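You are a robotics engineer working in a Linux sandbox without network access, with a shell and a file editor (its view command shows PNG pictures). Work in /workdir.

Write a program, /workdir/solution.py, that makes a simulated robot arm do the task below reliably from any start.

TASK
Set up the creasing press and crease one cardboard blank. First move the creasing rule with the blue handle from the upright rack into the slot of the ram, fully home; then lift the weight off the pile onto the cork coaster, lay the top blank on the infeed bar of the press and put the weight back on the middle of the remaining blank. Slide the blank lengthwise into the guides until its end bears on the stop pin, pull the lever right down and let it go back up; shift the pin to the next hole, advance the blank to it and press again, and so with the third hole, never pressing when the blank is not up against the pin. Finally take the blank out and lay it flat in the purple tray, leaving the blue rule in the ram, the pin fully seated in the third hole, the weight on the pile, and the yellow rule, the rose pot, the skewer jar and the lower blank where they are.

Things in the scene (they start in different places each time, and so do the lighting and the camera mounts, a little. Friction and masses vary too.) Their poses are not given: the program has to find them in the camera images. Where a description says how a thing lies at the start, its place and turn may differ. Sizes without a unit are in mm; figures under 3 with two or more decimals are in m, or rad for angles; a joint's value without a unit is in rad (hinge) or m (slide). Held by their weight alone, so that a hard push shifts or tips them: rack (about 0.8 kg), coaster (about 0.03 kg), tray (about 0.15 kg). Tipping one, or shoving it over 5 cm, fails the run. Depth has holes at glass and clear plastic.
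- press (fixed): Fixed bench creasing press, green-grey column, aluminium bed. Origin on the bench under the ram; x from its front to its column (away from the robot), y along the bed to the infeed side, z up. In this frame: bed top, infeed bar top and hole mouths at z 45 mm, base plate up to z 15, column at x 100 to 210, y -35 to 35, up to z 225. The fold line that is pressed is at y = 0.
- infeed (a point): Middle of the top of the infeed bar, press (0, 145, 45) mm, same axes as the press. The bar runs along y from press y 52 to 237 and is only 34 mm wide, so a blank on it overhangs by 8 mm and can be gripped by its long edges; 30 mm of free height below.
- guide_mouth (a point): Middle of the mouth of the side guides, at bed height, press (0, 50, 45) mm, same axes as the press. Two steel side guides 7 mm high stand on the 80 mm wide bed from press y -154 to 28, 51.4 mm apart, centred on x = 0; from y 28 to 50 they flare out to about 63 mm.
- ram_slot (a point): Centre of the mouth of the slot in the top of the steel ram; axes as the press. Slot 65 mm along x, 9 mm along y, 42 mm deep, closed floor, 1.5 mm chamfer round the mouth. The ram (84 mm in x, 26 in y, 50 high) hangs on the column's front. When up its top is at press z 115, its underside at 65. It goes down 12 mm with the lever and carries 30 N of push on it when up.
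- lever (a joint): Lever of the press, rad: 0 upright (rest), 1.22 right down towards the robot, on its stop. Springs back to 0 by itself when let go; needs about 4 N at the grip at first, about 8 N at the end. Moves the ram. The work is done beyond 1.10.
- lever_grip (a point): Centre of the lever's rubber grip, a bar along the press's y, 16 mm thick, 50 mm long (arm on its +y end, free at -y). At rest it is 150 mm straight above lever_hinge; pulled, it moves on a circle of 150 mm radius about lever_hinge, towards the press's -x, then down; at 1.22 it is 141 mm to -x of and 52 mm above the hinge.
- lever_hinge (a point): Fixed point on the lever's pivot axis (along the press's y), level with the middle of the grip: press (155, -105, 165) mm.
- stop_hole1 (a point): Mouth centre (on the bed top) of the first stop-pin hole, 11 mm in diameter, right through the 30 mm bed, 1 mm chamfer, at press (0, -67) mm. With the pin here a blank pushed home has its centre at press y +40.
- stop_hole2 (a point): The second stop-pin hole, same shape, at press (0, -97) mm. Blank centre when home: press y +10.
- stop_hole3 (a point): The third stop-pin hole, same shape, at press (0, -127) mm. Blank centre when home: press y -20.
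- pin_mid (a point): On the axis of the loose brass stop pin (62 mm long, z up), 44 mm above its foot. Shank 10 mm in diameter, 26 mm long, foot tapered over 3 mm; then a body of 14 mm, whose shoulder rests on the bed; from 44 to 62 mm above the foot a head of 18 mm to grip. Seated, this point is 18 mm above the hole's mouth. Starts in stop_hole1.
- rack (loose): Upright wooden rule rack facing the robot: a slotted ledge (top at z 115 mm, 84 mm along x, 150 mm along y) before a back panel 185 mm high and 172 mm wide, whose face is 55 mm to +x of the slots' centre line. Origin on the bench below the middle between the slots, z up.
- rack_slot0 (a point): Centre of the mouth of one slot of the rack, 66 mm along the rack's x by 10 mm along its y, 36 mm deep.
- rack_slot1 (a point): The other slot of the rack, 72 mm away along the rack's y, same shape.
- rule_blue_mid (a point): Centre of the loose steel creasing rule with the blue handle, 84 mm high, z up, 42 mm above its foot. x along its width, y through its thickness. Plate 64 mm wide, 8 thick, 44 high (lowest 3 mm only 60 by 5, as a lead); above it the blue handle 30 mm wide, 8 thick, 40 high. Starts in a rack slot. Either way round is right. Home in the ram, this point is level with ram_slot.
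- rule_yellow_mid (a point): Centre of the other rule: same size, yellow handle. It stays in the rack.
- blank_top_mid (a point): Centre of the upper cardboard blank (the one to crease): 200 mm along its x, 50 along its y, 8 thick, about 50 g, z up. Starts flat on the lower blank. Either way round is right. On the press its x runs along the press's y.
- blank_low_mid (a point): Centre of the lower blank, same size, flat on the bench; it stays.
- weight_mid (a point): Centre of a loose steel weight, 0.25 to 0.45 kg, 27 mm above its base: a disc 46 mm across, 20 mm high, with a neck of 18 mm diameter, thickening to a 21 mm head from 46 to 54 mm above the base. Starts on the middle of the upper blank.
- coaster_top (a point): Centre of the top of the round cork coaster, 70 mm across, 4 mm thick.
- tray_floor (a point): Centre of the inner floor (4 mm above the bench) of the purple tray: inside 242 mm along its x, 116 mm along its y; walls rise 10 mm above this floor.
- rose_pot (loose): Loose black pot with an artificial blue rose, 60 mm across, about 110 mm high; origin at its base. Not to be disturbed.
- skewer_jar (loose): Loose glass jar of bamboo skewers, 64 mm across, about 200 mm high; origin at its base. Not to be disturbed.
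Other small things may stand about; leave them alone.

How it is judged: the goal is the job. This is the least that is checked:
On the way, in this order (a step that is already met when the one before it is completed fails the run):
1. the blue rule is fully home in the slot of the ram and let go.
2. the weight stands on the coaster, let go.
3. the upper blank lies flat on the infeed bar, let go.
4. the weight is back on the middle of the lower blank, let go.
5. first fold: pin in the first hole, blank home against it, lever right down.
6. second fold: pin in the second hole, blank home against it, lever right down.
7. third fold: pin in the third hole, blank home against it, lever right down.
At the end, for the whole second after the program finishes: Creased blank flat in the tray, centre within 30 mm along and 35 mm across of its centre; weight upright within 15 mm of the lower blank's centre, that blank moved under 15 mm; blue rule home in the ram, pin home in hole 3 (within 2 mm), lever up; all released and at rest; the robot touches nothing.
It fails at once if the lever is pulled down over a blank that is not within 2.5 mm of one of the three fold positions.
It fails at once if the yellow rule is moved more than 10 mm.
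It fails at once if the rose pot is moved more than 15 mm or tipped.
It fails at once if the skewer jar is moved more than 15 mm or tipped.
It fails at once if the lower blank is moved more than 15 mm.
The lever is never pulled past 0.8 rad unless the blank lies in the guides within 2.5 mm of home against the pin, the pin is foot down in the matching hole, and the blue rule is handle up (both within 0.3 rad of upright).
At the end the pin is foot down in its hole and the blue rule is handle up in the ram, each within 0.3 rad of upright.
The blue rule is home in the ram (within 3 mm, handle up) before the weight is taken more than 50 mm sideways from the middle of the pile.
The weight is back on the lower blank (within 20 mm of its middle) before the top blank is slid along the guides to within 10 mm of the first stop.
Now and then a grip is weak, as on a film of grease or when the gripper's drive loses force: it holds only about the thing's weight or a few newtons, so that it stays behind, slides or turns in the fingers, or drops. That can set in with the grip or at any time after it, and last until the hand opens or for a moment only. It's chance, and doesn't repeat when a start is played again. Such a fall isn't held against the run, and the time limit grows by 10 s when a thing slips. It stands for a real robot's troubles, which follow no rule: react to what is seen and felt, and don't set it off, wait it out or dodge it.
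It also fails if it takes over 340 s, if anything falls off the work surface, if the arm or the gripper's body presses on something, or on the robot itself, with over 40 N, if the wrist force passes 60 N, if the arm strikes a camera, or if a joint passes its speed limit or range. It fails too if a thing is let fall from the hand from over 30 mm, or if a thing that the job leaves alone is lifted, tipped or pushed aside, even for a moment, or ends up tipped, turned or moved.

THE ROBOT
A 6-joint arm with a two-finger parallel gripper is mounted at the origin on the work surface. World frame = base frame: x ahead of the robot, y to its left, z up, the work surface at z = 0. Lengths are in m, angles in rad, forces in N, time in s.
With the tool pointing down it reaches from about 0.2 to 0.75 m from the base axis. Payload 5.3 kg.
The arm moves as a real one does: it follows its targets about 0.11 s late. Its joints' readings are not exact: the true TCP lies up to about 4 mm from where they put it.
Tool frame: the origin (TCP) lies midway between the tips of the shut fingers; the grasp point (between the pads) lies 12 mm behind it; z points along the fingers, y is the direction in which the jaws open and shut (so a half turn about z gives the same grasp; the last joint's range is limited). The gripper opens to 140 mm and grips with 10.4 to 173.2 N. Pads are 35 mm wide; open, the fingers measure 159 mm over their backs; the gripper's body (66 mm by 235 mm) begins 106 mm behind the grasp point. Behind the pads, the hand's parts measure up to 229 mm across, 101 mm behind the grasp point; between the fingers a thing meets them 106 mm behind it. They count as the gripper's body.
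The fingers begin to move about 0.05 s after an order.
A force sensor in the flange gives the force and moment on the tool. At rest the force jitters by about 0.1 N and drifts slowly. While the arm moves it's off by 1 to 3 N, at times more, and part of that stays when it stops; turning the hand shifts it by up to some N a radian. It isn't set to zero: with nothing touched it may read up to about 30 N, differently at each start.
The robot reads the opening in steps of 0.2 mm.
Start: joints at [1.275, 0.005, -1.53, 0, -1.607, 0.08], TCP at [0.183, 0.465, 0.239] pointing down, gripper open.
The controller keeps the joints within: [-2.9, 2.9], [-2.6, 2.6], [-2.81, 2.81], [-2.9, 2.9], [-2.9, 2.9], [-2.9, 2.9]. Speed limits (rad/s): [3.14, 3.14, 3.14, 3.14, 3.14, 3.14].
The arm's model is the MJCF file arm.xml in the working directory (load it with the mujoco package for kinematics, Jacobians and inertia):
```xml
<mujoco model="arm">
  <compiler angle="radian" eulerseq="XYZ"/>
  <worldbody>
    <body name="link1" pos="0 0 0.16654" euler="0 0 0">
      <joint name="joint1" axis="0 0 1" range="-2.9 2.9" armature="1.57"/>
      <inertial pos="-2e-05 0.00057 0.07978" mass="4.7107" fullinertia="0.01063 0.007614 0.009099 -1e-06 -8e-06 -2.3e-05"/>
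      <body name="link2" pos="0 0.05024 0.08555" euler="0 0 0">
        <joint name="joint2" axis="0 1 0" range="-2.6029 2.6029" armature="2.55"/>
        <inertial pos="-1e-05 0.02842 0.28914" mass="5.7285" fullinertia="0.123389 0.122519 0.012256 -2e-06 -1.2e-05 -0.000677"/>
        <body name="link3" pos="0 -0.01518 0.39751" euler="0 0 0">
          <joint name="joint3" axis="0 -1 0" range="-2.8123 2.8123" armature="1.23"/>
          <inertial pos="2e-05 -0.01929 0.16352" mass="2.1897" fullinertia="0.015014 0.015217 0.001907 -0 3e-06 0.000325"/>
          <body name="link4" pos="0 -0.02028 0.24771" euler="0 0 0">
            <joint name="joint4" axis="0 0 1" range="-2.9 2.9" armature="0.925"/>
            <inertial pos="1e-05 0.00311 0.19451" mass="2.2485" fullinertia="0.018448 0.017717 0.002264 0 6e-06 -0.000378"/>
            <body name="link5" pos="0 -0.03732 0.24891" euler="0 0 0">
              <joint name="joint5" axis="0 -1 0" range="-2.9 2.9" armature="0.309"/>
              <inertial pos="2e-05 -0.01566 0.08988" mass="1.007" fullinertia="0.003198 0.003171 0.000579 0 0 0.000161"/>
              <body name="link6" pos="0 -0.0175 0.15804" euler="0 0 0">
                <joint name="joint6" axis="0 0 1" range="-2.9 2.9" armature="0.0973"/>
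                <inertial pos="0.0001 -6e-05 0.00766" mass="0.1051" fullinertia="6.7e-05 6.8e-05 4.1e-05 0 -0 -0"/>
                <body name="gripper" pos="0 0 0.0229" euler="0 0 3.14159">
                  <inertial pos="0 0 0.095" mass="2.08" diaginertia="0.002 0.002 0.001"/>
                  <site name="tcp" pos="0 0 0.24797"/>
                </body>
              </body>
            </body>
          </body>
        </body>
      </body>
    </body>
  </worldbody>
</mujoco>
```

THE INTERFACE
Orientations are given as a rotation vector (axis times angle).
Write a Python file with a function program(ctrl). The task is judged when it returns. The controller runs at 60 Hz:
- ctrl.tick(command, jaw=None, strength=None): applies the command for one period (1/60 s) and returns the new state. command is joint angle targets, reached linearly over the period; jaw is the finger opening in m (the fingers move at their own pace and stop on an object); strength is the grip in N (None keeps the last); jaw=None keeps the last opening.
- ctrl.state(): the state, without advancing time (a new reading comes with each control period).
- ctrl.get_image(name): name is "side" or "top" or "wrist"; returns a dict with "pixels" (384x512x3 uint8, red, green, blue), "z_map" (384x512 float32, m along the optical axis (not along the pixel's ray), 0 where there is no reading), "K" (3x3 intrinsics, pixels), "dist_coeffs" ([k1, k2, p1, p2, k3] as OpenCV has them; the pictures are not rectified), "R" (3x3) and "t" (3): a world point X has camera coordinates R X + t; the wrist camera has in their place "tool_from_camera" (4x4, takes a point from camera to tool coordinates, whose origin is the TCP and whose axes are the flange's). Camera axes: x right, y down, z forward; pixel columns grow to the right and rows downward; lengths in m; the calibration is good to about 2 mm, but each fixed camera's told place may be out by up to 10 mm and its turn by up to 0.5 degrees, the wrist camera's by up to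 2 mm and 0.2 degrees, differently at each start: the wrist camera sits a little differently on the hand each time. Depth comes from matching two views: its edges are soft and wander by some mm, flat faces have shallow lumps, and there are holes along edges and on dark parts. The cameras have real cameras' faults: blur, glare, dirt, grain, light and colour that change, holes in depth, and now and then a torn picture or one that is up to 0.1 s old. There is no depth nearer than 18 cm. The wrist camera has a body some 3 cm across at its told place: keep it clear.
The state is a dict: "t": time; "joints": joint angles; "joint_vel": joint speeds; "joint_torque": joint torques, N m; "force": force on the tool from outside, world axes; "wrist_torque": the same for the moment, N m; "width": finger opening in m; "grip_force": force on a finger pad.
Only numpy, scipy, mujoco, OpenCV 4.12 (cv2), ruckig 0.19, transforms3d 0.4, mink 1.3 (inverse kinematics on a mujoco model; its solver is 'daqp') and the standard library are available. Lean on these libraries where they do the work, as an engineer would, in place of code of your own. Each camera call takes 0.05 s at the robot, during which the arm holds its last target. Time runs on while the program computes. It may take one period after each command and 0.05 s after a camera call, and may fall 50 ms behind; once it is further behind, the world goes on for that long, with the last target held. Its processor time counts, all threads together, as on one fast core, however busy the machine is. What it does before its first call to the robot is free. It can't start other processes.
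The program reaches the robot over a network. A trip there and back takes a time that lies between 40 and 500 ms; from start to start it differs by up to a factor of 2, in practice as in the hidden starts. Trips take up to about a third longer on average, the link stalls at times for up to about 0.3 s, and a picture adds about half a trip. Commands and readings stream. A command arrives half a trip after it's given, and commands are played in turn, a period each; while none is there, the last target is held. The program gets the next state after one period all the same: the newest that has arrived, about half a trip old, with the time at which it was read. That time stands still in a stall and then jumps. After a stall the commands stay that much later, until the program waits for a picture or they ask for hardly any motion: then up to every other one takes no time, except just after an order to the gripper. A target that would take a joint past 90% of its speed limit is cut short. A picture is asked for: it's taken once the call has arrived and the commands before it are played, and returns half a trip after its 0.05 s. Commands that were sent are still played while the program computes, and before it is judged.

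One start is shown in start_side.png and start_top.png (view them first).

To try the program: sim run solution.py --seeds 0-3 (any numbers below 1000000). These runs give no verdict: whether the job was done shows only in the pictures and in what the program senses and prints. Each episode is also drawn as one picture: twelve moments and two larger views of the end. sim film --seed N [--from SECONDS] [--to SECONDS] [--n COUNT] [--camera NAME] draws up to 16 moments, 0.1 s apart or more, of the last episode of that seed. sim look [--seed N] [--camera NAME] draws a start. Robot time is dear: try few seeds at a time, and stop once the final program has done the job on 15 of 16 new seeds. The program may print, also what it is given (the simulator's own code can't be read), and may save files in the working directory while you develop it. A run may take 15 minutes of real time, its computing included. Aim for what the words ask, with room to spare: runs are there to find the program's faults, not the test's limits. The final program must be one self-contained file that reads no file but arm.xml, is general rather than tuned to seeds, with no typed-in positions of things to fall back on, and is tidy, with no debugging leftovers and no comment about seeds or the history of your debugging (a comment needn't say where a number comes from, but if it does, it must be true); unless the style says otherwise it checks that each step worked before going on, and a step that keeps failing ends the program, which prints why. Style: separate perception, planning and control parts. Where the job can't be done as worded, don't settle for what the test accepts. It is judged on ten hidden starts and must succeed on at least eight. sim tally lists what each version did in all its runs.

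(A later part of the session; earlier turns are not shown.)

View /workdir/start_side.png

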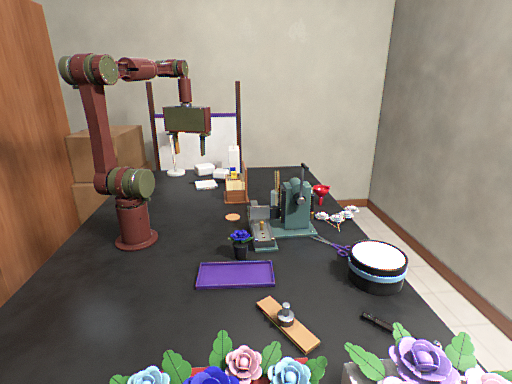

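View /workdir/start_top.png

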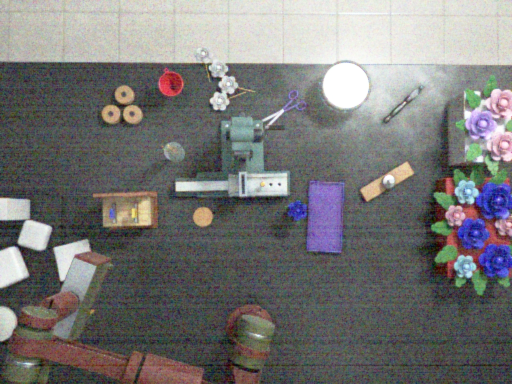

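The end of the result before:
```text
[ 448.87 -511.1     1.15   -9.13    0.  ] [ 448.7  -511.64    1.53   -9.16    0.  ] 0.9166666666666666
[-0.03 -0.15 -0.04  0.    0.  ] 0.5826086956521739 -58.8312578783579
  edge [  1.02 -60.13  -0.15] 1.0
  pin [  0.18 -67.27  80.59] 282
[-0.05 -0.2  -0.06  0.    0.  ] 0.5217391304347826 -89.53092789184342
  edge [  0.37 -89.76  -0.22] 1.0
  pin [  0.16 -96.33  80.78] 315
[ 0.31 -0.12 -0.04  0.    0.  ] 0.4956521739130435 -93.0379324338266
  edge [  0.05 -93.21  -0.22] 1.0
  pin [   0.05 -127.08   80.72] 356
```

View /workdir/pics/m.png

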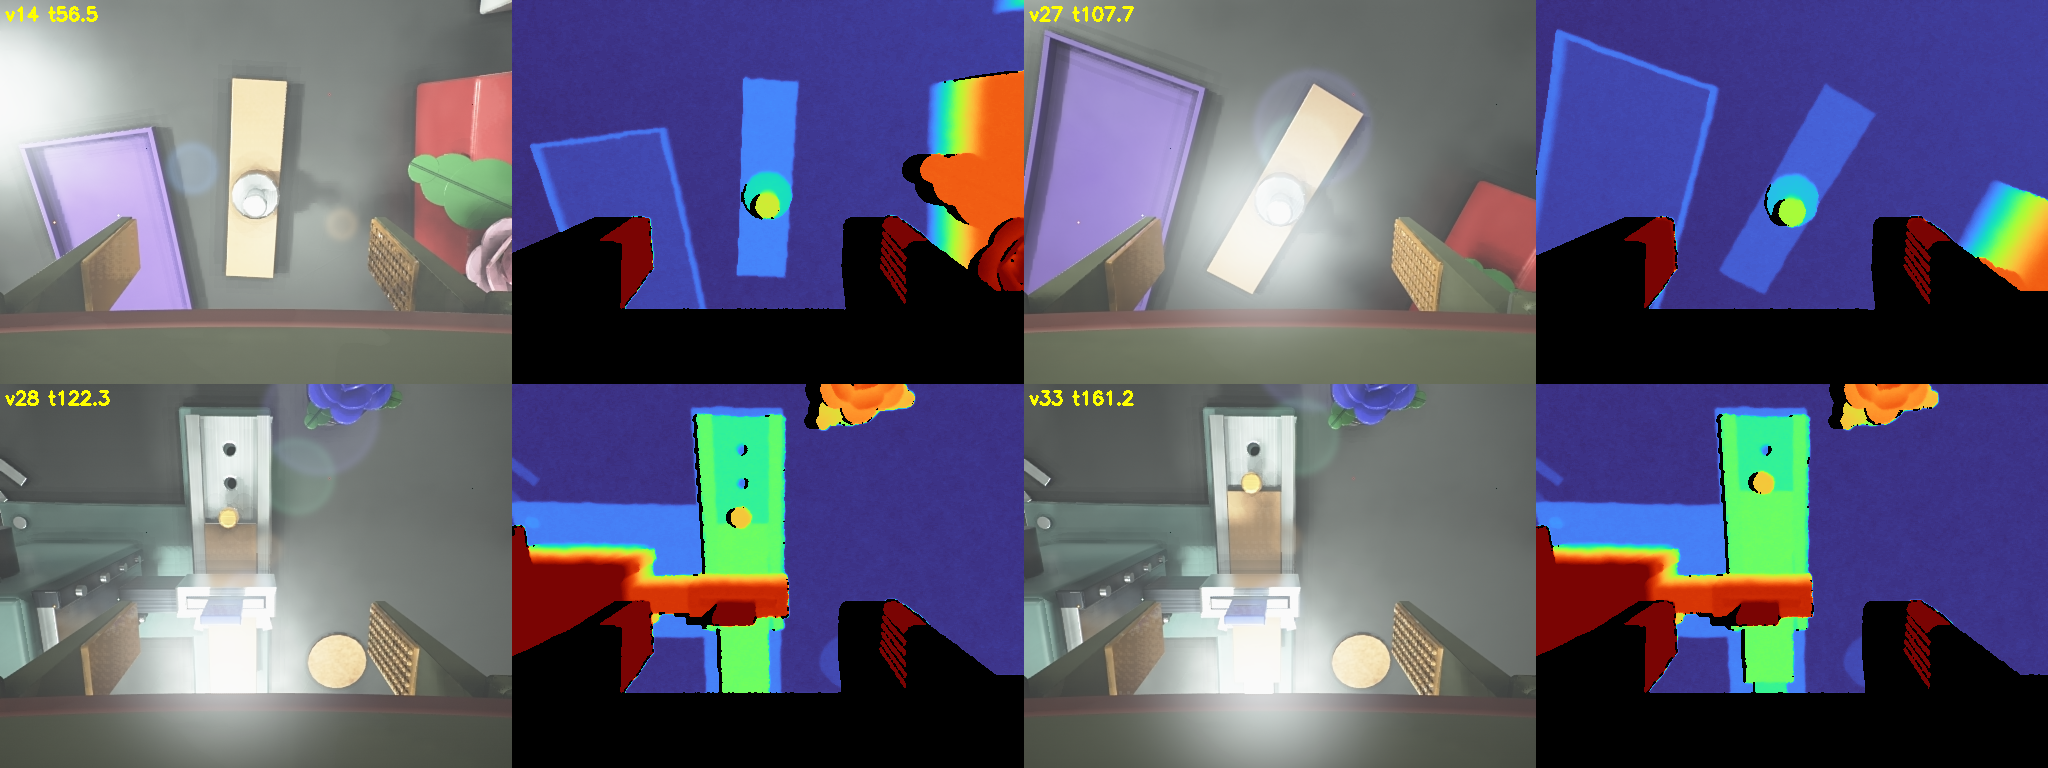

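```bash
cd /workdir; cat > dev/ed.py <<'E'
def sub(fn,old,new):
    p='/workdir/dev/'+fn+'.py'; s=open(p).read(); assert s.count(old)==1,(fn,s.count(old),old[:80]); open(p,'w').write(s.replace(old,new))
def between(fn,a,b,new):
    p='/workdir/dev/'+fn+'.py'; s=open(p).read(); assert s.count(a)==1,(fn,a); i=s.index(a); j=s.index(b,i) if b else len(s); open(p,'w').write(s[:i]+new+s[j:])
E
cat > dev/e1.py <<'E'
from ed import *
sub('a_head','''    def surface(self, spacing, on_faces=1):
        """Points''','''    def crossing(self, origin, rays):
        """Distances at which rays enter and leave the solid; a miss leaves before it enters."""
        first, second = (self.low - origin) / rays, (self.high - origin) / rays
        return np.minimum(first, second).max(-1), np.maximum(first, second).min(-1)

    def surface(self, spacing, on_faces=1):
        """Points''')
sub('a_head','''    def surface(self, spacing, on_faces=1):
        points = super()''','''    def crossing(self, origin, rays):
        enter, leave = super().crossing(origin, rays)
        origin, rays = origin[..., :2], rays[..., :2]
        scale = (rays ** 2).sum(-1)
        middle = -(origin * rays).sum(-1) / scale
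        square = middle ** 2 - ((origin ** 2).sum(-1) - self.radius ** 2) / scale
        half = np.sign(square) * np.sqrt(abs(square))
        return np.maximum(enter, middle - half), np.minimum(leave, middle + half)

    def surface(self, spacing, on_faces=1):
        points = super()''')
between('a_head','@dataclass(eq=False)','BED_Z = 45','''def lying_grasps(width, depths, height, slant, spin=0.0, cost=2.0):
    """Grasps for a thing on its side, with the fingers `slant` degrees off its axis.

    The pads' lowest corner is `height` up the axis and one of `depths` beyond it.
    At 45 degrees the hand can stand the thing up again without changing its grip.
    """
    return [Grasp(turn("z", spin) @ shift(-depth, 0, height) @ turn("y", np.radians(slant))
                  @ DOWN @ shift(x=17.5) @ turn("z", flip), width, cost + 3 * rank)
            for rank, depth in enumerate(depths) for flip in (0, np.pi)]


@dataclass(eq=False)
class Thing:
    """Something the robot moves. Its frame is at the middle of its foot, z up."""
    name: str
    solids: list            # from the foot up
    outline: np.ndarray     # edges seen from above when it is upright
    symmetry: int           # number of turns about z that are tried as equivalent
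    strength: float         # N
    grasps: list
    rests: list             # orientations in which it stays put on the bench, steadiest first

    @property
    def height(self):
        return self.solids[-1].high[2]

    def equivalents(self, frame):
        return [frame @ turn("z", 2 * np.pi * i / self.symmetry) for i in range(self.symmetry)]

    def edges(self, frame):
        return to_world(frame, surface_of(self.solids, 10, on_faces=2))


RULE = Thing(
    name="blue rule",
    solids=[Box(-32, 32, -4, 4, 0, 44), Box(-15, 15, -4, 4, 44, 84)],
    outline=rectangle(15, 4, 84, 1.5), symmetry=2, strength=60.0,
    grasps=[Grasp(shift(z=49) @ DOWN, 8), *lying_grasps(30, [3], 73, 45, np.pi / 2),
            *lying_grasps(64, [2], 42, 90, np.pi / 2), *lying_grasps(30, [2], 84, 90, np.pi / 2)],
    rests=[turn("x", np.pi / 2), np.eye(4)])
WEIGHT = Thing(
    name="weight",
    solids=[Cylinder(23, 0, 20), Cylinder(9, 20, 46), Cylinder(10.5, 46, 54)],
    outline=np.vstack([circle(23, 20), circle(10.5, 54)]), symmetry=12, strength=60.0,
    grasps=[Grasp(shift(z=24) @ DOWN, 20), *lying_grasps(20, [8], 50, 45),
            *lying_grasps(46, [10], 27, 90)],
    rests=[np.eye(4), turn("y", -np.pi / 2)])
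BLANK = Thing(
    name="top blank",
    solids=[Box(-100, 100, -25, 25, 0, 8)],
    outline=rectangle(100, 25, 8), symmetry=2, strength=30.0,
    grasps=[Grasp(shift(x, 0, 2) @ DOWN, 50, abs(x) / 10) for x in range(-75, 76, 15)],
    rests=[np.eye(4)])
PIN = Thing(
    name="stop pin",
    solids=[Cylinder(5, 0, 26), Cylinder(7, 26, 44), Cylinder(9, 44, 62)],
    outline=circle(9, 62), symmetry=12, strength=30.0,
    grasps=[Grasp(shift(z=39) @ DOWN, 18), *lying_grasps(18, [7, 4], 56, 45),
            *lying_grasps(18, [6, 1.5], 68, 85)],
    rests=[turn("y", -np.radians(85)), np.eye(4)])

''')
sub('a_head','''RAM_SLOT_DEPTH = 42
''','''RAM_SLOT_FLOOR = 73
''')
sub('b_percep','''        return frame, seen.mean()
''','''        weights = outline[:, 3:] ** 2
        return frame, min(np.average(seen, weights=w) for w in weights.T if w.sum() > 1)
''')
sub('b_percep','''the guess. Returns its pose and the share of the outline that is seen there.''','''the guess. Returns its pose and the share of its edges that is seen there, in the
        direction for which that is least.''')
between('b_percep','''    def top_height''','def blue_rule_slot','''    def top_height(self, thing, frame, level):
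        """Height of an upright thing's top face, or nan if there is hardly any depth on it."""
        top = thing.solids[-1]
        half_x, half_y = 0.65 * top.high[:2]
        expected = level + thing.height
        points, _ = self.within(frame, Box(-half_x, half_x, -half_y, half_y,
                                           expected - 14, expected + 30))
        return np.median(points[:, 2]) if len(points) >= 15 else np.nan

    def unexplained(self, scene, among):
        """Those of some pixels that show neither the bench nor anything known to be on it."""
        among = among & (self.height > 3.5)
        mask = np.zeros_like(among)
        mask[among] = ~scene.explains(self.cloud[among])
        return mask


class SolidFit:
    """Fits a thing's solid shape to a patch of depth pixels by random search."""

    def __init__(self, view, thing, patch):
        self.thing, self.eye = thing, view.camera[:3, 3]
        self.random = np.random.default_rng(0)
        around = ndimage.binary_dilation(patch, iterations=12) & view.valid & ~patch
        inside, outside = (self.random.permutation(view.cloud[mask])[:170]
                           for mask in (patch, around))
        self.points = np.vstack([inside, outside])
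        self.own = np.arange(len(self.points)) < len(inside)
        self.weights = np.where(self.own, 1 / len(inside),
                                around.sum() / patch.sum() / max(len(outside), 1))
        self.ranges = np.linalg.norm(self.points - self.eye, axis=1) / MM

    def score(self, frames, tolerance=1.5):
        """The share of the patch that lies on the shape, less what is seen through the shape."""
        rotations, origins = frames[:, :3, :3], frames[:, None, :3, 3]
        points = (self.points - origins) @ rotations / MM
        eye = (self.eye - origins) @ rotations / MM
        rays = (points - eye) / self.ranges[:, None] + 1e-9
        distance = distance_to(self.thing.solids, points)
        pierced = np.zeros(distance.shape, bool)
        for solid in self.thing.solids:
            enter, leave = solid.crossing(eye, rays)
            pierced |= (leave > enter + 1) & (self.ranges > enter + 4)
        on_surface = 1 / (1 + (distance / tolerance) ** 4)
        return (self.own * on_surface - pierced * (1 - on_surface)) @ self.weights

    def best(self, frames, axes, spread):
        """Improve on some poses by shifts (mm) and turns (rad) of a given spread in `axes`."""
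        for tolerance, scale in zip(np.geomspace(4, 1.2, 9), np.geomspace(1, 0.05, 9)):
            frames = frames[np.argsort(-self.score(frames, tolerance))[:5]]
            noise = self.random.normal(size=(30 * np.count_nonzero(spread), 6)) * spread * scale
            moves = np.tile(np.eye(4), (len(noise), 1, 1))
            moves[:, :3, :3] = Rotation.from_rotvec(noise[:, 3:]).as_matrix()
            moves[:, :3, 3] = noise[:, :3] * MM
            parents = frames[np.arange(len(moves)) % len(frames)]
            frames = np.vstack([frames, axes @ moves @ np.linalg.inv(axes) @ parents])
        scores = self.score(frames)
        return frames[scores.argmax()], scores.max()


def pose_in_hand(view, scene, thing, grasp):
    """The held thing's pose if it has slid or turned between the pads, otherwise None."""
    points = to_local(view.tool, view.cloud)
    size = np.linalg.norm(thing.edges(np.linalg.inv(grasp.tool)), axis=1).max() / MM
    between = (abs(points[..., 1]) < grasp.width / 2 - 1) & (
        np.linalg.norm(points, axis=-1) < size + 30)
    patch = view.unexplained(scene, between)
    if patch.sum() < 60:
        return None
    fit = SolidFit(view, thing, patch)
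    pads = view.tool @ shift(z=-10)
    expected = view.tool @ np.linalg.inv(grasp.tool)
    slips = [pads @ turn("y", angle) @ shift(z=slide) @ np.linalg.inv(pads) @ expected
             for angle in np.linspace(-1, 1, 21) for slide in range(-8, 33, 4)]
    frame, score = fit.best(np.array(slips), pads, (4, 0, 3, 0, 0.07, 0))
    return frame if score > max(0.4, fit.score(expected[None])[0] + 0.15) else None


def find_fallen(view, scene, thing):
    """Pose of a thing that may be anywhere in the view and any way up, or None."""
    smooth = cv2.morphologyEx(view.depth, cv2.MORPH_GRADIENT, np.ones((3, 3))) < 12 * MM
    beyond_hand = to_local(view.tool, view.cloud)[..., 2] > 20
    mask = ndimage.binary_opening(view.unexplained(scene, smooth & beyond_hand), np.ones((4, 4)))
    labels, count = ndimage.label(ndimage.binary_dilation(mask, iterations=4))
    patches = sorted((mask & (labels == i + 1) for i in range(count)), key=np.sum, reverse=True)
    shape = surface_of(thing.solids, 4)
    best, found = 0.55, None
    for patch in patches[:4]:
        points = view.cloud[patch]
        area = ((view.depth[patch] / view.intrinsics[0, 0] / MM) ** 2).sum()
        if area < 1.2 * max(solid.high[:2].prod() for solid in thing.solids):
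            continue
        guesses = []
        for rest, yaw in itertools.product(thing.rests, np.arange(36) * np.pi / 18):
            frame = turn("z", yaw) @ rest
            model = to_world(frame, shape)
            frame[:2, 3] = points[:, :2].mean(0) - model[:, :2].mean(0)
            frame[2, 3] = np.percentile(points[:, 2], 92) - model[:, 2].max()
            guesses.append(frame)
        centre = pose(points.mean(0))
        slope = np.linalg.lstsq(points[:, :2] - centre[:2, 3], points[:, 2] - centre[2, 3],
                                rcond=None)[0]
        lean = turn("x", np.arctan(slope[1])) @ turn("y", -np.arctan(slope[0]))
        flat = pose((*centre[:2, 3], np.percentile(points[:, 2], 92)))
        guesses += [centre @ lean @ np.linalg.inv(flat) @ frame for frame in guesses]

        fit = SolidFit(view, thing, patch)
        half = len(guesses) // 2
        level, score = fit.best(np.array(guesses[:half]), centre, (7, 7, 2, 0, 0, 0.12))
        leaning, other = fit.best(np.array(guesses + [level]), centre, (6, 6, 3, 0.15, 0.15, 0.12))
        frame, score = (leaning, other) if other > score + 0.08 else (level, score)
        if score > best:
            best, found = score, frame
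    if found is not None and thing.symmetry > 2 and tilt_of(found) > 0.05:
        found = found @ turn("z", np.arctan2(found[2, 1], found[2, 0]))     # make its y level
    return found


''')
between('b_percep','''    return points[np.cumsum''','''

def solve_mount''','''    rough = points[np.cumsum(np.r_[0, np.where(raised, 1, -1)])[:-1].argmin(), 1]
    end = np.vstack([edge((x, 0), (x + 11, 0), BED_Z + 8, 1) for x in (-23, 12)])
    frame, seen = view.fit_outline(press @ shift(y=rough), end, reach=3, swing=0)
    return to_local(press, frame[:3, 3])[1] if seen > 0.5 else np.nan
''')
sub('b_percep','''    raised = points[:, 2] > BED_Z + 4
    if raised.sum() < 40:''','''    card = points[:, 2] > BED_Z + 4
    if card.sum() < 40:''')
sub('b_percep','np.where(raised, 1, -1)','np.where(card, 1, -1)')
sub('b_percep','''        raised = ndimage.binary_opening((self.vacant | far) & (self.height > 9), np.ones((2, 2)))
        return np.c_[self.xy[raised], self.height[raised] * MM]''','''        cells = ndimage.binary_opening((self.vacant | far) & (self.height > 10), np.ones((2, 2)))
        return np.c_[self.xy[cells], self.height[cells] * MM]''')

sub('c_plan','shift(z=22)','shift(z=15)')
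sub('c_plan','''        return self._maps[margin, ignore][self.cells(points)]
''','''        return self._maps[margin, ignore][self.cells(points)]

    def explains(self, points):
        """Which world points lie on something whose place is known."""
        known = points[:, 2] < self._clutter[self.cells(points)] + 25 * MM
        for name, solids in self.solids.items():
            local = to_local(self.poses[name], points)
            for solid in solids:
                known |= (solid.excess(local) < 3).all(-1)
        return known

    def free_spots(self, room, near):
        """Places on bare bench with `room` mm around them, nearest first."""
        spots = np.array([(radius * np.cos(bearing), radius * np.sin(bearing), 0)
                          for radius in np.arange(0.27, 0.56, 0.04)
                          for bearing in np.arange(-1.0, 1.01, 0.125)])
        spots = spots[self.heights(spots, room) < 0]
        return spots[np.argsort(np.linalg.norm(spots - near, axis=1))]
''')
between('c_plan','''        self.put_points(name''','''    def remove''','''        self._put_tops(name, to_world(frame, surface_of(solids, 2)))

    def put_clutter(self, points):
        self._put_tops("clutter", points)
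        grid = np.full(self.SHAPE, -1.0, np.float32)
        np.maximum.at(grid.ravel(), *self._tops["clutter"])
        self._clutter = cv2.dilate(grid, np.ones((11, 11))).ravel()

    def _put_tops(self, name, points):
        self._tops[name] = self.cells(points), points[:, 2].astype(np.float32)
        self._maps = {}

''')
sub('c_plan','''        self._tops, self._maps = {}, {}
''','''        self._tops, self._maps, self._clutter = {}, {}, None
''')
sub('c_plan','''        solution = self.kinematics.inverse(tool)
        if solution is None:
            return np.inf
''','''        if tool[2, 2] > -np.cos(self.MAX_LEAN) or (
                tilt_of(tool) > 0.1 and np.hypot(*to_world(tool, self.WRIST)[:2]) < 0.24):
            return np.inf
        solution = self.kinematics.inverse(tool)
        if solution is None or solution[4] > -0.45 or abs(split_orientation(tool)[1]) > 2.75:
            return np.inf
''')
sub('c_plan','''    SAMPLES = 41
''','''    MAX_LEAN = 1.0          # rad
    WRIST = (0, 0, -429)    # the wrist's centre in the tool frame
    SAMPLES = 41
''')
between('c_plan','''    def best_pose''','''    def route''','''    def best_pose(self, thing, frame, grasp, joints):
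        """The best tool pose for one grasp on a thing at a given pose, and its cost."""
        options = [option @ grasp.tool for option in thing.equivalents(frame)]
        costs = [self.pose_cost(tool, grasp.opening, joints) for tool in options]
        return options[np.argmin(costs)], min(costs)

    def choose_grasp(self, thing, start, goal, joints):
        """The best grasp that has room both where the thing is and where it goes, or None."""
        best, choice = np.inf, None
        for grasp in sorted(thing.grasps, key=lambda option: option.cost):
            cost = grasp.cost
            for frame in (start, goal):
                if cost < best:
                    cost += self.best_pose(thing, frame, grasp, joints)[1]
            if cost < best:
                best, choice = cost, grasp
        return choice

    def resting_places(self, thing, near, bench_z):
        """Poses on bare bench in which a thing can be put down to be gripped afresh."""
        for spot in self.scene.free_spots(125 if thing is BLANK else 75, near)[:24:3]:
            for yaw in np.arange(12) * np.pi / 6:
                frame = turn("z", yaw) @ thing.rests[0]
                points = thing.edges(frame)
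                frame[:3, 3] = spot - (*points[:, :2].mean(0), points[:, 2].min() - bench_z)
                yield frame

    def clear_above(self, tool, opening):
        """The pose itself or, if the hand has no room there, the lowest clear one above."""
        points = np.vstack(self._hand_points(opening, False))
        return raised(tool, max(0, self._shortfall(tool, points, self.MARGIN) + self.HEADROOM))

    def depth_of(self, tool, load):
        """How far (mm) a load has to rise to be out of the slot or hole that it is in."""
        return max(0.0, self._shortfall(tool, load, 0, "lever grip"))

    def is_short_hop(self, start, goal, opening, load):
        """Whether the goal is close by, with nothing in the straight way to it."""
        if abs(goal - start).max() > 0.065:
            return False
        points = np.vstack([load, *self._hand_points(opening, True)])
        return self._shortfall(straight(start, goal), points, 3).max() < -2

''')
sub('a_head','''    cost: float = 0.0
''','''    cost: float = 0.0

    @property
    def opening(self):
        """Opening of the jaws on the way in and out."""
        return self.width + 13
''')
sub('d_ctrl','< 6e-3, 1.5','< 0.012, 1.5')
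sub('d_ctrl','''        for poses in legs:
''','''        for poses in legs:
            if np.ptp(poses, axis=0).max() < 2e-4:
                continue
''')
between('d_ctrl','''    def feel(''',None,'''    def feel(self, direction, stages, limit, comply=False):
        """Move along a direction until the force against it passes the limit (N).

        Stages are (distance in mm from the start, speed in mm/s). If it is to comply, the
        hand gives way to sideways force. Returns the distance at which it met resistance,
        or None.
        """
        self.settle()
        start, direction = self.target, np.asarray(direction, float)
        bias = self.average("force", 6)
        sent, speed, aside, force = 0.0, 4.0, np.zeros(3), np.zeros(3)
        for _ in range(int((stages[-1][0] / stages[-1][1] + 3) / DT)):
            force += 0.5 * (self.state["force"] - bias - force)
            gone = (self.tool[:3, 3] - start[:3, 3]) @ direction / MM
            if self._load_lost():
                raise Dropped("the load slipped out of the fingers")
            if -force @ direction > limit:
                self._yield()
                return gone
            if np.linalg.norm(force) > self.BUMP_FORCE:
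                self._yield()
                raise StepFailed("the hand is being pushed aside")
            if gone > stages[-1][0]:
                break
            wanted = next((value for end, value in stages if sent < end), stages[-1][1])
            speed = min(wanted, speed + 60 * DT)
            if sent - gone < 1.5 + 0.25 * speed:        # never run far ahead of the readings
                sent += speed * DT
            sideways = force - (force @ direction) * direction
            size = np.linalg.norm(sideways)
            if comply and size > 2.0:
                aside += sideways / size * min(0.4 * (size - 2.0), 3.0) * DT
            self._tick(self.kinematics.inverse(shift(*(sent * direction + aside)) @ start,
                                               self.joints))
        return None

''')
E
python dev/e1.py
cat > dev/e_job.py <<'E'

# =============================================================================
# The job
# =============================================================================

class Workcell:
    """The robot with what it knows of the bench: it can look for things and move them."""

    WIDE = 140              # mm of opening that keeps the fingers out of the picture
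    HOVER = 4               # mm above a surface from which the hand feels its way down

    def __init__(self, ctrl):
        kinematics = Kinematics()
        self.scene = Scene()
        self.planner = Planner(self.scene, kinematics)
        self.arm = Arm(ctrl, kinematics)
        self.mount_error = np.zeros(3)
        self.levels = {}    # height (mm above the bench) of each thing's foot
        self.unsure = set()     # things that may have moved since they were last seen
        self.grasp = None   # how the thing in the hand is held

    # ---- Moving and looking -------------------------------------------------

    def travel(self, goal, opening=None, load=None):
        """Go to a tool pose by a free path, with a load or changing the opening on the way."""
        arm = self.arm
        legs = self.planner.route(arm.target, goal, max(arm.opening, opening or 0), load)
        if opening is not None and opening != arm.opening:
            if opening > arm.opening:
                arm.follow([legs.pop(0)], 0.35)
            arm.set_opening(opening, wait=False)
        arm.follow(legs, 0.45 if load is None else 0.33)

    def look(self, count=3):
        return View(*self.arm.pictures("wrist", count), self.mount_error)

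    def look_from(self, tool, count=3):
        self.travel(self.planner.clear_above(tool, self.WIDE), self.WIDE)
        return self.look(count)

    def views_of(self, frame, height, yaw=None, count=3):
        """Views from above a place: a first one, then higher ones from other sides."""
        x, y = frame[:2, 3]
        bearing = np.arctan2(y, x)
        twist = split_orientation(self.arm.target)[1] if yaw is None else wrap(yaw - bearing)
        twist = np.clip(twist, -2.6, 2.6)
        back = -np.copysign(1, twist)
        for inward, up, change in ((0, 0, 0), (25, 30, 0.8 * back), (30, 90, 2.2 * back)):
            tool = (pose((x, y, 0), bearing) @ shift(-inward, 0, min(height + up, 280))
                    @ turn("z", twist + change) @ DOWN)
            yield self.look_from(tool, 3 if up else count)

    def measure(self, name, guess, outline, height, yaw=None, least=0.4, **options):
        """Look down on something until its outline is found; returns its pose and the view."""
        for view in self.views_of(guess, height, yaw):
            frame, seen = view.fit_outline(guess, outline, **options)
            if seen > least:
                return frame, view
        raise StepFailed(f"the wrist camera does not show the {name}")

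    # ---- Keeping track of things --------------------------------------------

    def pose_of(self, thing):
        return self.scene.poses[thing.name]

    def note(self, thing, frame, level):
        self.scene.put(thing.name, frame, thing.solids)
        self.levels[thing] = level

    def spot(self, thing, view):
        """Update a thing's pose if the view shows it upright about where it is expected."""
        guess, level = self.pose_of(thing), self.levels[thing]
        reach, swing = (24, 0.08) if thing is BLANK else (14, 0)
        frame, seen = view.fit_outline(guess, thing.outline, level, reach, swing)
        rise = view.top_height(thing, frame, level) - thing.height - level
        if seen < (0.36 if thing is BLANK else 0.6) or not abs(rise) < 4:
            return False
        if abs(rise) > 1.2:
            frame, level = raised(frame, rise), level + rise
        self.note(thing, frame, level)
        self.unsure.discard(thing)
        return True

    def locate(self, thing, count=3):
        """Find a thing where it was left or, failing that, wherever it has fallen."""
        height = self.levels[thing] + thing.height + (120 if thing is BLANK else 65)
        for view in self.views_of(self.pose_of(thing), height, count=count):
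            if self.spot(thing, view):
                return view
            self.scene.remove(thing.name)
            view = self.look()
            frame = find_fallen(view, self.scene, thing)
            if frame is not None:
                self.note(thing, frame, (frame[2, 3] - view.bench_z(frame[:3, 3])) / MM)
                upright = tilt_of(frame) < 0.02 and self.spot(thing, view)
                if upright or np.linalg.norm((frame - view.tool)[:2, 3]) < 0.12:
                    self.unsure.discard(thing)
                    return view
                raise StepFailed(f"the {thing.name} is too far off to be measured from here")
        raise StepFailed(f"the {thing.name} is not to be seen")

    def is_at(self, thing, goal, level, tolerance):
        frame = self.pose_of(thing)
        askew = abs(np.sin(yaw_of(frame) - yaw_of(goal))) if thing.symmetry == 2 else 0.0
        return (frame[2, 2] > 0.995 and askew < 0.1 and abs(self.levels[thing] - level) < 1.6
                and np.linalg.norm((frame - goal)[:2, 3]) < tolerance * MM)

    # ---- Moving things ------------------------------------------------------

    def transfer(self, thing, goal, level, tolerance):
        """Bring a thing, wherever it is by now, to a goal and see that it has got there."""
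        view = None
        if self.grasp is None and thing in self.unsure:
            view = self.locate(thing)
        if self.grasp is not None or not self.is_at(thing, goal, level, tolerance):
            try:
                if self.grasp is None:
                    self.pick(thing, self.grasp_for(thing, goal))
                self.place(thing, goal, level)
            except Dropped:
                self.scene.poses[thing.name] = pose(self.arm.tool[:3, 3], yaw_of(self.arm.tool))
                self.levels[thing] = 60
                self.grasp = None
                self.arm.set_opening(self.arm.opening)
                raise
            view = self.locate(thing, count=1)
            if not self.is_at(thing, goal, level, tolerance):
                raise StepFailed(f"the {thing.name} did not end up in its place")
        return view

    def grasp_for(self, thing, goal):
        """A grasp that brings a thing to its goal, if need be after moving it to a better place."""
        def choose(start, end):
            self.scene.remove(thing.name)
            grasp = self.planner.choose_grasp(thing, start, end, self.arm.joints)
            self.note(thing, self.pose_of(thing), self.levels[thing])
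            return grasp

        grasp = choose(self.pose_of(thing), goal)
        if grasp is None:
            for rest, level in self.resting_places(thing):
                first = choose(rest, goal) and choose(self.pose_of(thing), rest)
                if first:
                    self.pick(thing, first)
                    self.place(thing, rest, level)
                    self.locate(thing)
                    grasp = choose(self.pose_of(thing), goal)
                    break
        if grasp is None:
            self.unsure.add(thing)
            raise StepFailed(f"there is no room to grip the {thing.name}")
        return grasp

    def resting_places(self, thing):
        bench_z = self.pose_of(thing)[2, 3] - self.levels[thing] * MM
        for rest in self.planner.resting_places(thing, self.arm.tool[:3, 3], bench_z):
            yield rest, (rest[2, 3] - bench_z) / MM

    def load(self, thing):
        """Edge points of the held thing in the tool frame."""
        return thing.edges(np.linalg.inv(self.grasp.tool)) / MM

    def pick(self, thing, grasp):
        arm, frame = self.arm, self.pose_of(thing)
        self.scene.remove(thing.name)
        tool, _ = self.planner.best_pose(thing, frame, grasp, arm.joints)
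        self.note(thing, frame, self.levels[thing])
        self.travel(raised(tool, self.overhang(thing, frame, tool) + 14), grasp.opening)
        self.unsure.add(thing)
        arm.move(tool, 0.07)
        arm.settle()
        if not arm.grip(grasp.width, thing.strength):
            arm.set_opening(grasp.opening)
            raise StepFailed(f"the fingers missed the {thing.name}")
        self.scene.remove(thing.name)
        self.grasp = grasp

        depth = self.planner.depth_of(tool, self.load(thing))
        arm.move(raised(tool, depth + self.HOVER + 1), 0.06)
        if depth > 15 and self.check_grasp(thing) > 8:
            self.lower(thing, frame)
            self.release(thing, frame, self.levels[thing])
            raise StepFailed(f"the {thing.name} slid in the fingers as it was drawn out")

    def place(self, thing, goal, level):
        """Carry the held thing to the goal, feel it down to its seat and let go."""
        arm = self.arm
        nudges = [(0, 0), (0, 0), (2, 0), (-2, 0), (0, 2), (0, -2)]
        while nudges:
            tool, cost = self.planner.best_pose(thing, goal @ shift(*nudges[0]), self.grasp,
                                                arm.joints)
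            if np.isinf(cost):
                self.put_aside(thing)
            load = self.load(thing)
            depth = self.planner.depth_of(tool, load)
            above = raised(tool, depth + self.HOVER)
            if self.planner.is_short_hop(arm.target, above, arm.opening, load):
                arm.move(above, 0.06)
            else:
                self.travel(raised(above, 14), load=load)
            if self.check_grasp(thing):
                continue
            arm.move(above, 0.07)
            if self.lower(thing, goal):
                self.release(thing, goal, level)
                return
            arm.move(raised(arm.target, (above - arm.target)[2, 3] / MM + 1), 0.05)
            nudges.pop(0)
        raise StepFailed(f"the {thing.name} does not go down into its place")

    def put_aside(self, thing):
        for rest, level in self.resting_places(thing):
            if np.isfinite(self.planner.best_pose(thing, rest, self.grasp, self.arm.joints)[1]):
                self.place(thing, rest, level)
                break
        raise StepFailed(f"the {thing.name} has turned too far in the fingers")

    def lower(self, thing, goal):
        """Feel the held thing down; True if it has come to the goal's height."""
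        def gap(tool):
            return (tool @ np.linalg.inv(self.grasp.tool) - goal)[2, 3] / MM

        distance = max(gap(self.arm.target), 0)
        stages = [(distance + 3, 5)]
        if distance > 15:
            stages = [(self.HOVER + 6, 7), (distance - 2, 20)] + stages
        gone = self.arm.feel((0, 0, -1), stages, 8.0 if distance > 15 else 3.0, comply=True)
        if gone is None or abs(gone - distance) > 1.8:
            self.check_grasp(thing)
        return gap(self.arm.tool) < (1.8 if distance > 15 else 3.0)

    def release(self, thing, frame, level):
        arm = self.arm
        arm.set_opening(self.grasp.opening)
        self.grasp = None
        self.note(thing, frame, level)
        arm.move(raised(arm.target, self.overhang(thing, frame, arm.target) + 4), 0.12)

    def check_grasp(self, thing):
        """Look at the held thing and take in any slip; returns how far (mm) it has moved."""
        for count in (1, 3):
            view = self.look(count)
            self.arm.check_load()
            frame = pose_in_hand(view, self.scene, thing, self.grasp)
            if frame is None:
                return 0.0
        before = self.load(thing)
        self.grasp = Grasp(np.linalg.inv(frame) @ view.tool, self.grasp.width)
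        moved = np.linalg.norm(self.load(thing) - before, axis=1).max()
        print(f"{self.arm.state['t']:.0f} s: the {thing.name} has moved {moved:.0f} mm in the hand")
        return moved

    @staticmethod
    def overhang(thing, frame, tool):
        """How far (mm) a thing reaches above the lowest point of the fingers."""
        tips = to_world(tool, [(-17.5, 0, 0), (17.5, 0, 0)])
        return (thing.edges(frame)[:, 2].max() - tips[:, 2].min()) / MM


class Job(Workcell):
    """The steps of the job. Each starts from what is known by then, so it can be tried again."""

    ATTEMPTS = 5
    NEAREST_GRIP_Y = 81     # least press y at which the hand clears the column on the infeed

    def __init__(self, ctrl):
        super().__init__(ctrl)
        self.press = None
        self.coaster_guesses = []

    def run(self):
        steps = [("survey the bench", self.survey),
                 ("measure the press", self.measure_press),
                 ("find the blue rule", self.find_rule),
                 ("put the rule in the ram", self.mount_rule),
                 ("find the coaster", self.find_coaster),
                 ("find the tray", self.find_tray),
                 ("find the pile", self.find_pile),
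                 ("put the weight on the coaster", self.park_weight),
                 ("lay the blank on the infeed", self.feed_blank),
                 ("put the weight back", self.return_weight),
                 *((f"make fold {hole + 1}", partial(self.make_fold, hole)) for hole in range(3)),
                 ("leave the press in order", self.check_press),
                 ("lay the blank in the tray", self.deliver_blank)]
        for name, step in steps:
            for _ in range(self.ATTEMPTS):
                try:
                    step()
                    break
                except StepFailed as reason:
                    print(f"{self.arm.state['t']:.0f} s: could not {name}: {reason}")
            else:
                print(f"Stopped: failed {self.ATTEMPTS} times to {name}.")
                return
        print(f"Job done after {self.arm.state['t']:.0f} s.")

    # ---- Finding things -----------------------------------------------------

    def survey(self):
        """Draw the arm out of the top camera's view and find everything roughly."""
        aside = pose((0.0, 0.36, 0.28), np.pi / 2) @ DOWN
        if self.press is None:
            self.arm.move(aside, 0.45)
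        else:
            self.travel(aside)
        overview = Overview(self.arm.pictures("top")[0])
        found = {"press": (overview.press(), PRESS), "rack": (overview.rack(), RACK),
                 "pile": (overview.pile(), [Box(-100, 100, -25, 25, 0, 70)]),
                 "tray": (overview.tray(), TRAY), "jar": (overview.jar(), JAR)}
        found["lever grip"] = found["press"][0], LEVER_GRIP
        found["yellow rule"] = found["rack"][0], [Box(-32, 32, -40, 40, 115, 163)]
        coasters, clutter = overview.coasters(), overview.clutter()

        def enter(correction):
            for name, (frame, solids) in found.items():
                self.scene.put(name, correction @ frame, solids)
            self.scene.put_clutter(clutter + correction[:3, 3])
            self.coaster_guesses = [correction @ frame for frame in coasters]

        # The wrist camera's view of the press tells how far the top camera is out.
        enter(np.eye(4))
        guess = found["press"][0]
        self.press, _ = self.measure("press", guess, PRESS_OUTLINE, 230, yaw_of(guess), reach=32)
        enter(pose((*(self.press - guess)[:2, 3], 0)))

    def measure_press(self):
        """Find the press exactly, and with it the wrist camera's mounting error."""
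        self.mount_error = np.zeros(3)
        tools, sightings = [], []
        for yaw in np.radians([100, 35, -35, -100]):
            view = self.look_from(self.press @ shift(-30, 0, 200) @ turn("z", yaw) @ DOWN)
            frame, seen = view.fit_outline(self.press, PRESS_OUTLINE, reach=8, swing=0.02)
            if seen > 0.25:
                tools.append(view.tool)
                sightings.append(frame)
        if len(tools) < 3:
            raise StepFailed("the wrist camera does not show the press")
        self.mount_error[:2], self.press = solve_mount(tools, sightings)

        # Touching the infeed bar with the fingertips gives the error along the tool.
        spot = self.over_infeed(85, 0)
        self.travel(raised(spot, 12), 12)
        self.arm.move(raised(spot, 5), 0.05)
        gone = self.arm.feel((0, 0, -1), [(10, 5)], 3.5)
        self.arm.move(raised(spot, 12), 0.1)
        if gone is None or abs(gone - 5) > 3.5:
            raise StepFailed("the infeed bar is not felt at the height the camera sees")
        self.mount_error[2] = gone - 5
        self.press = raised(self.press, 5 - gone)
        self.scene.put("press", self.press, PRESS)
        self.scene.put("lever grip", self.press, LEVER_GRIP)
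        self.note(PIN, self.pin_seat(0), BED_Z - PIN_SHANK)

    def find_rule(self):
        guess = self.scene.poses["rack"]
        rack, view = self.measure("rack", guess, RACK_OUTLINE, 235, yaw_of(guess))
        blue, yellow = blue_rule_slot(view, rack)
        self.scene.put("rack", rack, RACK)
        self.scene.put("yellow rule", yellow, RULE.solids)
        self.note(RULE, blue, RACK_SLOT_FLOOR)
        self.unsure.add(RULE)
        self.spot(RULE, view)

    def find_coaster(self):
        guess = self.coaster_guesses.pop(0)
        self.coaster_guesses.append(guess)
        frame, _ = self.measure("coaster", guess, COASTER_OUTLINE, 130, least=0.6,
                                swing=0, step=2.0)
        self.scene.put("coaster", frame, COASTER)

    def find_tray(self):
        frame, _ = self.measure("tray", self.scene.poses["tray"], TRAY_OUTLINE, 180,
                                least=0.3, step=6.0)
        self.scene.put("tray", frame, TRAY)

    def find_pile(self):
        top, view = self.measure("pile", self.scene.poses["pile"], BLANK.outline, 160,
                                 least=0.36, level=8)
        self.scene.put("pile", raised(top, -8), BLANK.solids)
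        self.note(BLANK, top, 8)
        self.note(WEIGHT, raised(top, 8), 16)
        self.unsure |= {BLANK, WEIGHT}
        self.spot(WEIGHT, view)

    # ---- Setting up and clearing away ---------------------------------------

    def mount_rule(self):
        self.transfer(RULE, self.press @ shift(z=RAM_SLOT_FLOOR), RAM_SLOT_FLOOR, 4)

    def park_weight(self):
        self.transfer(WEIGHT, self.scene.poses["coaster"] @ shift(z=4), 4, 8)

    def feed_blank(self):
        self.transfer(BLANK, self.blank_on_press(INFEED_Y), BED_Z, 4)

    def return_weight(self):
        pile = self.scene.poses["pile"]
        view = self.transfer(WEIGHT, pile @ shift(z=8), 8, 6) or self.locate(WEIGHT)
        frame, seen = view.fit_outline(pile, BLANK.outline)
        if seen > 0.36 and np.linalg.norm((frame - self.pose_of(WEIGHT))[:2, 3]) > 9 * MM:
            self.scene.put("pile", frame, BLANK.solids)
            raise StepFailed("the weight is off the middle of the lower blank")

    def deliver_blank(self):
        if self.grasp is None and self.blank_y() < 125 and self.blank_in_line():
            self.draw_blank(INFEED_Y - 10)
        self.transfer(BLANK, self.scene.poses["tray"] @ shift(z=4), 4, 15)

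    # ---- Working the press --------------------------------------------------

    def pin_seat(self, hole):
        return self.press @ shift(0, HOLE_Y[hole], BED_Z - PIN_SHANK)

    def blank_on_press(self, y):
        return self.press @ shift(0, y, BED_Z) @ turn("z", np.pi / 2)

    def blank_y(self):
        return to_local(self.press, self.pose_of(BLANK)[:3, 3])[1]

    def blank_in_line(self):
        return self.is_at(BLANK, self.blank_on_press(self.blank_y()), BED_Z, 5)

    def over_infeed(self, y, height):
        """Tool pose with the jaws across the infeed bar and the tips `height` mm above it."""
        return self.press @ shift(0, y, BED_Z + height) @ turn("z", -np.pi / 2) @ DOWN

    def has_room(self, tool, opening):
        return self.planner.pose_cost(tool, opening, self.arm.joints) < 3.5

    def draw_blank(self, goal_y):
        """Slide the blank along the press by its long edges, in as many grips as that takes."""
        arm, opening = self.arm, BLANK.grasps[0].opening
        if BLANK in self.unsure:
            self.find_blank_end()
        self.scene.remove(BLANK.name)
        farthest = self.NEAREST_GRIP_Y + 60
        while farthest < 240 and self.has_room(self.over_infeed(farthest + 10, 2), opening):
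            farthest += 10
        self.note(BLANK, self.pose_of(BLANK), BED_Z)
        while abs(goal_y - self.blank_y()) > 8:
            y = self.blank_y()
            start = np.clip(y, self.NEAREST_GRIP_Y, farthest - 40) if goal_y > y else min(
                farthest, y + 50)
            end = np.clip(start + goal_y - y, self.NEAREST_GRIP_Y, farthest)
            self.travel(self.over_infeed(start, 24), opening)
            arm.move(self.over_infeed(start, -3), 0.08)
            arm.settle()
            self.unsure.add(BLANK)
            try:
                if not arm.grip(50, 20.0):
                    raise StepFailed("the fingers missed the blank")
                arm.move(self.over_infeed(start, 0), 0.03)
                arm.move(self.over_infeed(end, -1.5), 0.07)
                arm.settle()
            finally:
                moved = to_local(self.press, arm.tool[:3, 3])[1] - start
                self.note(BLANK, self.blank_on_press(y + moved), BED_Z)
                arm.set_opening(opening)
            self.find_blank_end()
            if abs(self.blank_y() - y - moved) > 8:
                raise StepFailed("the blank slid in the fingers")

    def find_blank_end(self):
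        """Find the blank on the infeed bar, by its rear end if the rest is in the press."""
        view = self.look_from(self.over_infeed(min(self.blank_y() + 75, 190), 125))
        points, _ = view.within(self.press, Box(-12, 12, 58, 300, BED_Z + 5, BED_Z + 12))
        if len(points) > 200:
            rear = np.sort(points[:, 1])[-30]
            self.note(BLANK, self.blank_on_press(rear - 100), BED_Z)
        if len(points) > 200 and self.blank_y() < 120:
            self.unsure.discard(BLANK)
        elif not self.spot(BLANK, view):
            self.locate(BLANK)
        if not self.blank_in_line():
            raise StepFailed("the blank has come off the line of the guides")

    def make_fold(self, hole):
        self.seat_pin(hole)
        self.advance_blank(hole)
        self.inspect_press(hole, with_blank=True)
        self.pull_lever()

    def check_press(self):
        self.seat_pin(2)
        self.inspect_press(2, with_blank=False)

    def seat_pin(self, hole):
        self.mount_rule()
        self.transfer(PIN, self.pin_seat(hole), BED_Z - PIN_SHANK, 3.5)
        self.note(PIN, self.pin_seat(hole), BED_Z - PIN_SHANK)

    def advance_blank(self, hole):
        """Push the blank's rear end with the fingertips until the pin is felt to stop it."""
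        home = HOLE_Y[hole] + PIN_RADIUS + 100
        behind, run_up, opening = 100 + 17.5, 8, 20
        if BLANK in self.unsure and self.grasp is None:
            self.find_blank_end()
        if self.grasp is not None or not self.blank_in_line():
            self.feed_blank()
        if not self.has_room(self.over_infeed(self.blank_y() + behind + 12, 3), opening):
            self.draw_blank(min(self.blank_y(), home + 12))
        start = self.blank_y() + behind + run_up
        self.travel(self.over_infeed(start, 22), opening)
        self.arm.move(self.over_infeed(start, 3), 0.07)
        distance = start - behind - home
        self.unsure.add(BLANK)
        gone = self.arm.feel(-self.press[:3, 1], [(distance - 4, 45), (distance + 5, 6)], 5.0)
        reached = to_local(self.press, self.arm.tool[:3, 3])[1]
        self.note(BLANK, self.blank_on_press(max(home, reached - behind)), BED_Z)
        self.arm.move(self.over_infeed(reached + 8, 6), 0.05)
        if gone is None or gone < distance - 2.5:
            raise StepFailed("the blank was not felt to stop at the pin")
        self.unsure.discard(BLANK)

    def inspect_press(self, hole, with_blank):
        """See that the ram is up with the rule home, the pin seated and the blank against it."""
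        seats = ((RULE, self.press, RAM_SLOT_FLOOR), (PIN, self.pin_seat(hole), BED_Z - PIN_SHANK))
        views = self.views_of(self.press @ shift(-25, -15), 195, yaw_of(self.press) - np.pi / 2,
                              3 if with_blank else 1)
        for view in views:
            wrong = [thing for thing, seat, level in seats
                     if not abs(view.top_height(thing, seat, level) - level - thing.height) < 1.6]
            if with_blank:
                press, seen = view.fit_outline(self.press, PRESS_OUTLINE, reach=2, swing=0)
                front = blank_front(view, press if seen > 0.15 else self.press)
                if not abs(front - HOLE_Y[hole] - PIN_RADIUS) < 1.7:
                    wrong.append(BLANK)
            if not wrong:
                return
        self.unsure.update(wrong)
        raise StepFailed("not seen to be home: " + ", ".join(thing.name for thing in wrong))

    def pull_lever(self):
        """Take the lever down to its stop and back. Its grip has to turn between the pads,
        so they enclose it without squeezing."""
        arm, press = self.arm, self.press
        stand_off = lever_tool(press, 0) @ shift(z=-55)
        self.travel(stand_off, 36)
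        arm.move(lever_tool(press, 0), 0.15)
        arm.set_opening(19)
        free = arm.average("force", 4)
        stroke = np.array([lever_tool(press, angle)
                           for angle in np.linspace(0, LEVER_STOP - 0.01, 25)])
        onward = press[:3, :3] @ (-np.cos(LEVER_STOP), 0, -np.sin(LEVER_STOP))
        try:
            arm.follow([stroke], 0.14)
            gone = arm.feel(onward, [(12, 7)], 4.0)
            resistance = (free - arm.average("force", 12)) @ onward
        finally:
            passed = np.linalg.norm(stroke[:, :3, 3] - arm.target[:3, 3], axis=1).argmin()
            back = stroke[max(passed, 2)::-1]
            arm.follow([straight(arm.target, back[0]), back], 0.2)
            arm.set_opening(36, wait=False)
            arm.move(stand_off, 0.15)
        if gone is None or resistance < 5:
            raise StepFailed("the lever was not felt to reach its stop")


def program(ctrl):
    cv2.setNumThreads(1)
    Job(ctrl).run()
E
sed -i 's/^from dataclasses import dataclass/from dataclasses import dataclass\nfrom functools import partial/' dev/a_head.py
python - <<'E'
import sys;sys.path.insert(0,'dev')
from ed import *
between('z_rec',"(Job,' '.join","\n        for n in ns","(Workcell,'locate transfer pick place lower check_grasp put_aside'),(Job,'survey measure_press find_rule find_coaster find_tray find_pile draw_blank find_blank_end advance_blank inspect_press pull_lever')):")
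sub('z_rec',"'choose_grasp route'","'choose_grasp'")
sub('z_rec',"poses=dict(J[0].scene.poses))","poses=dict(J[0].scene.poses),solids={k:[(type(b).__name__,b.low,b.high) for b in v] for k,v in J[0].scene.solids.items()},grasp=J[0].grasp and (J[0].grasp.tool,J[0].grasp.width)))\n        _REC['clutter']=(J[0].scene._clutter,J[0].scene._tops['clutter']")
E
sed -i 's/(J\[0\].grasp.tool,J\[0\].grasp.width)))$/(J[0].grasp.tool,J[0].grasp.width)))/' dev/z_rec.py; python -m py_compile dev/z_rec.py; dev/go.sh
cat >> dev/ld.py <<'E'
def scene(d,i):
    v=d['views'][i];s=Scene()
    for k,L in v['solids'].items(): s.put(k,v['poses'][k],[Cylinder(h[0],l[2],h[2]) if t=='Cylinder' else Box(l[0],h[0],l[1],h[1],l[2],h[2]) for t,l,h in L])
    s._clutter,s._tops['clutter']=d['clutter'];s._maps={};return s
E
cat > dev/t2.py <<'E'
from ld import *
d=load(2)
S=dict(press=PRESS,rack=RACK,tray=TRAY,pile=BLANK.solids,coaster=COASTER)
for i,th in((9,RULE),(10,RULE),(17,WEIGHT),(26,WEIGHT),(22,BLANK),(30,PIN),(31,PIN),(36,PIN)):
    v=view(d,i);s=Scene();s.put_clutter(np.array([[1,1,0.]]))
    for k,T in d['views'][i]['poses'].items():
        if k in S: s.put(k,T,S[k])
    g=min(th.grasps,key=lambda g:g.cost)
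    for e in(np.eye(4),shift(0,0,3),shift(3,0,0),turn('y',0.07),shift(2,0,12)@turn('y',-0.3)):
        t=time.process_time();F=pose_in_hand(v,s,th,Grasp(g.tool@e,g.width))
        if F is not None:
            E=g.tool@np.linalg.inv(v.tool)@F;F=(E[:3,3]*1e3,np.degrees(E[0,2]).round(1))
        print(i,th.name,F,'%.2f'%(time.process_time()-t))
E
python dev/t2.py
```

```text
9 blue rule (array([-2.25, -0.  ,  0.23]), np.float64(1.0)) 0.52
9 blue rule (array([-2.25, -0.  ,  0.29]), np.float64(0.9)) 0.24
9 blue rule (array([-2.23, -0.  ,  0.15]), np.float64(0.8)) 0.23
9 blue rule (array([-2.23, -0.  ,  0.26]), np.float64(0.8)) 0.24
9 blue rule (array([-1.7 , -0.  ,  0.55]), np.float64(0.4)) 0.23
10 blue rule (array([-1.37,  0.  , -0.19]), np.float64(0.1)) 0.49
10 blue rule (array([-1.35, -0.  , -0.2 ]), np.float64(-0.0)) 0.24
10 blue rule (array([-1.41, -0.  , -0.12]), np.float64(0.0)) 0.22
10 blue rule (array([-1.34, -0.  , -0.11]), np.float64(0.1)) 0.22
10 blue rule (array([-1.42, -0.  ,  0.05]), np.float64(0.2)) 0.23
17 weight None 0.69
17 weight (array([ 0.69, -0.  ,  0.53]), np.float64(-0.8)) 0.43
17 weight (array([ 0.68, -0.  ,  0.5 ]), np.float64(-0.8)) 0.42
17 weight (array([ 0.57, -0.  ,  0.57]), np.float64(-0.5)) 0.41
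17 weight (array([-9.88, -0.  , 10.18]), np.float64(21.9)) 0.38
26 weight None 0.71
26 weight (array([-0.17,  0.  ,  0.35]), np.float64(0.1)) 0.45
26 weight (array([-0.14,  0.  ,  0.41]), np.float64(0.1)) 0.46
26 weight (array([-0.17,  0.  ,  0.38]), np.float64(0.0)) 0.43
26 weight (array([-8.83,  0.  ,  8.25]), np.float64(18.3)) 0.43
22 top blank None 0.44
22 top blank (array([-0.66, -0.  , -0.19]), np.float64(-0.3)) 0.18
22 top blank None 0.16
22 top blank (array([-0.21, -0.  , -0.19]), np.float64(-0.2)) 0.15
22 top blank (array([-0.97, -0.  , -0.17]), np.float64(-0.3)) 0.14
30 stop pin None 0.66
30 stop pin (array([ 0.81, -0.  ,  0.53]), np.float64(0.1)) 0.40
30 stop pin (array([0.83, 0.  , 0.67]), np.float64(0.1)) 0.42
30 stop pin (array([0.79, 0.  , 0.56]), np.float64(0.2)) 0.47
30 stop pin (array([ 1.68, -0.  , 18.69]), np.float64(2.0)) 0.52
31 stop pin None 0.75
31 stop pin (array([ 0.88, -0.  ,  0.75]), np.float64(-0.1)) 0.47
31 stop pin (array([1.45, 0.  , 0.73]), np.float64(-0.8)) 0.45
31 stop pin (array([ 1.45, -0.  ,  0.8 ]), np.float64(-0.8)) 0.43
31 stop pin (array([ 2.43,  0.  , 18.57]), np.float64(0.6)) 0.47
36 stop pin None 0.70
36 stop pin (array([ 1.26, -0.  ,  0.82]), np.float64(-0.8)) 0.44
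36 stop pin (array([ 1.31, -0.  ,  0.76]), np.float64(-0.8)) 0.42
36 stop pin (array([ 1.19, -0.  ,  0.79]), np.float64(-0.7)) 0.42
36 stop pin (array([ 2.07, -0.  , 18.6 ]), np.float64(1.7)) 0.41
```

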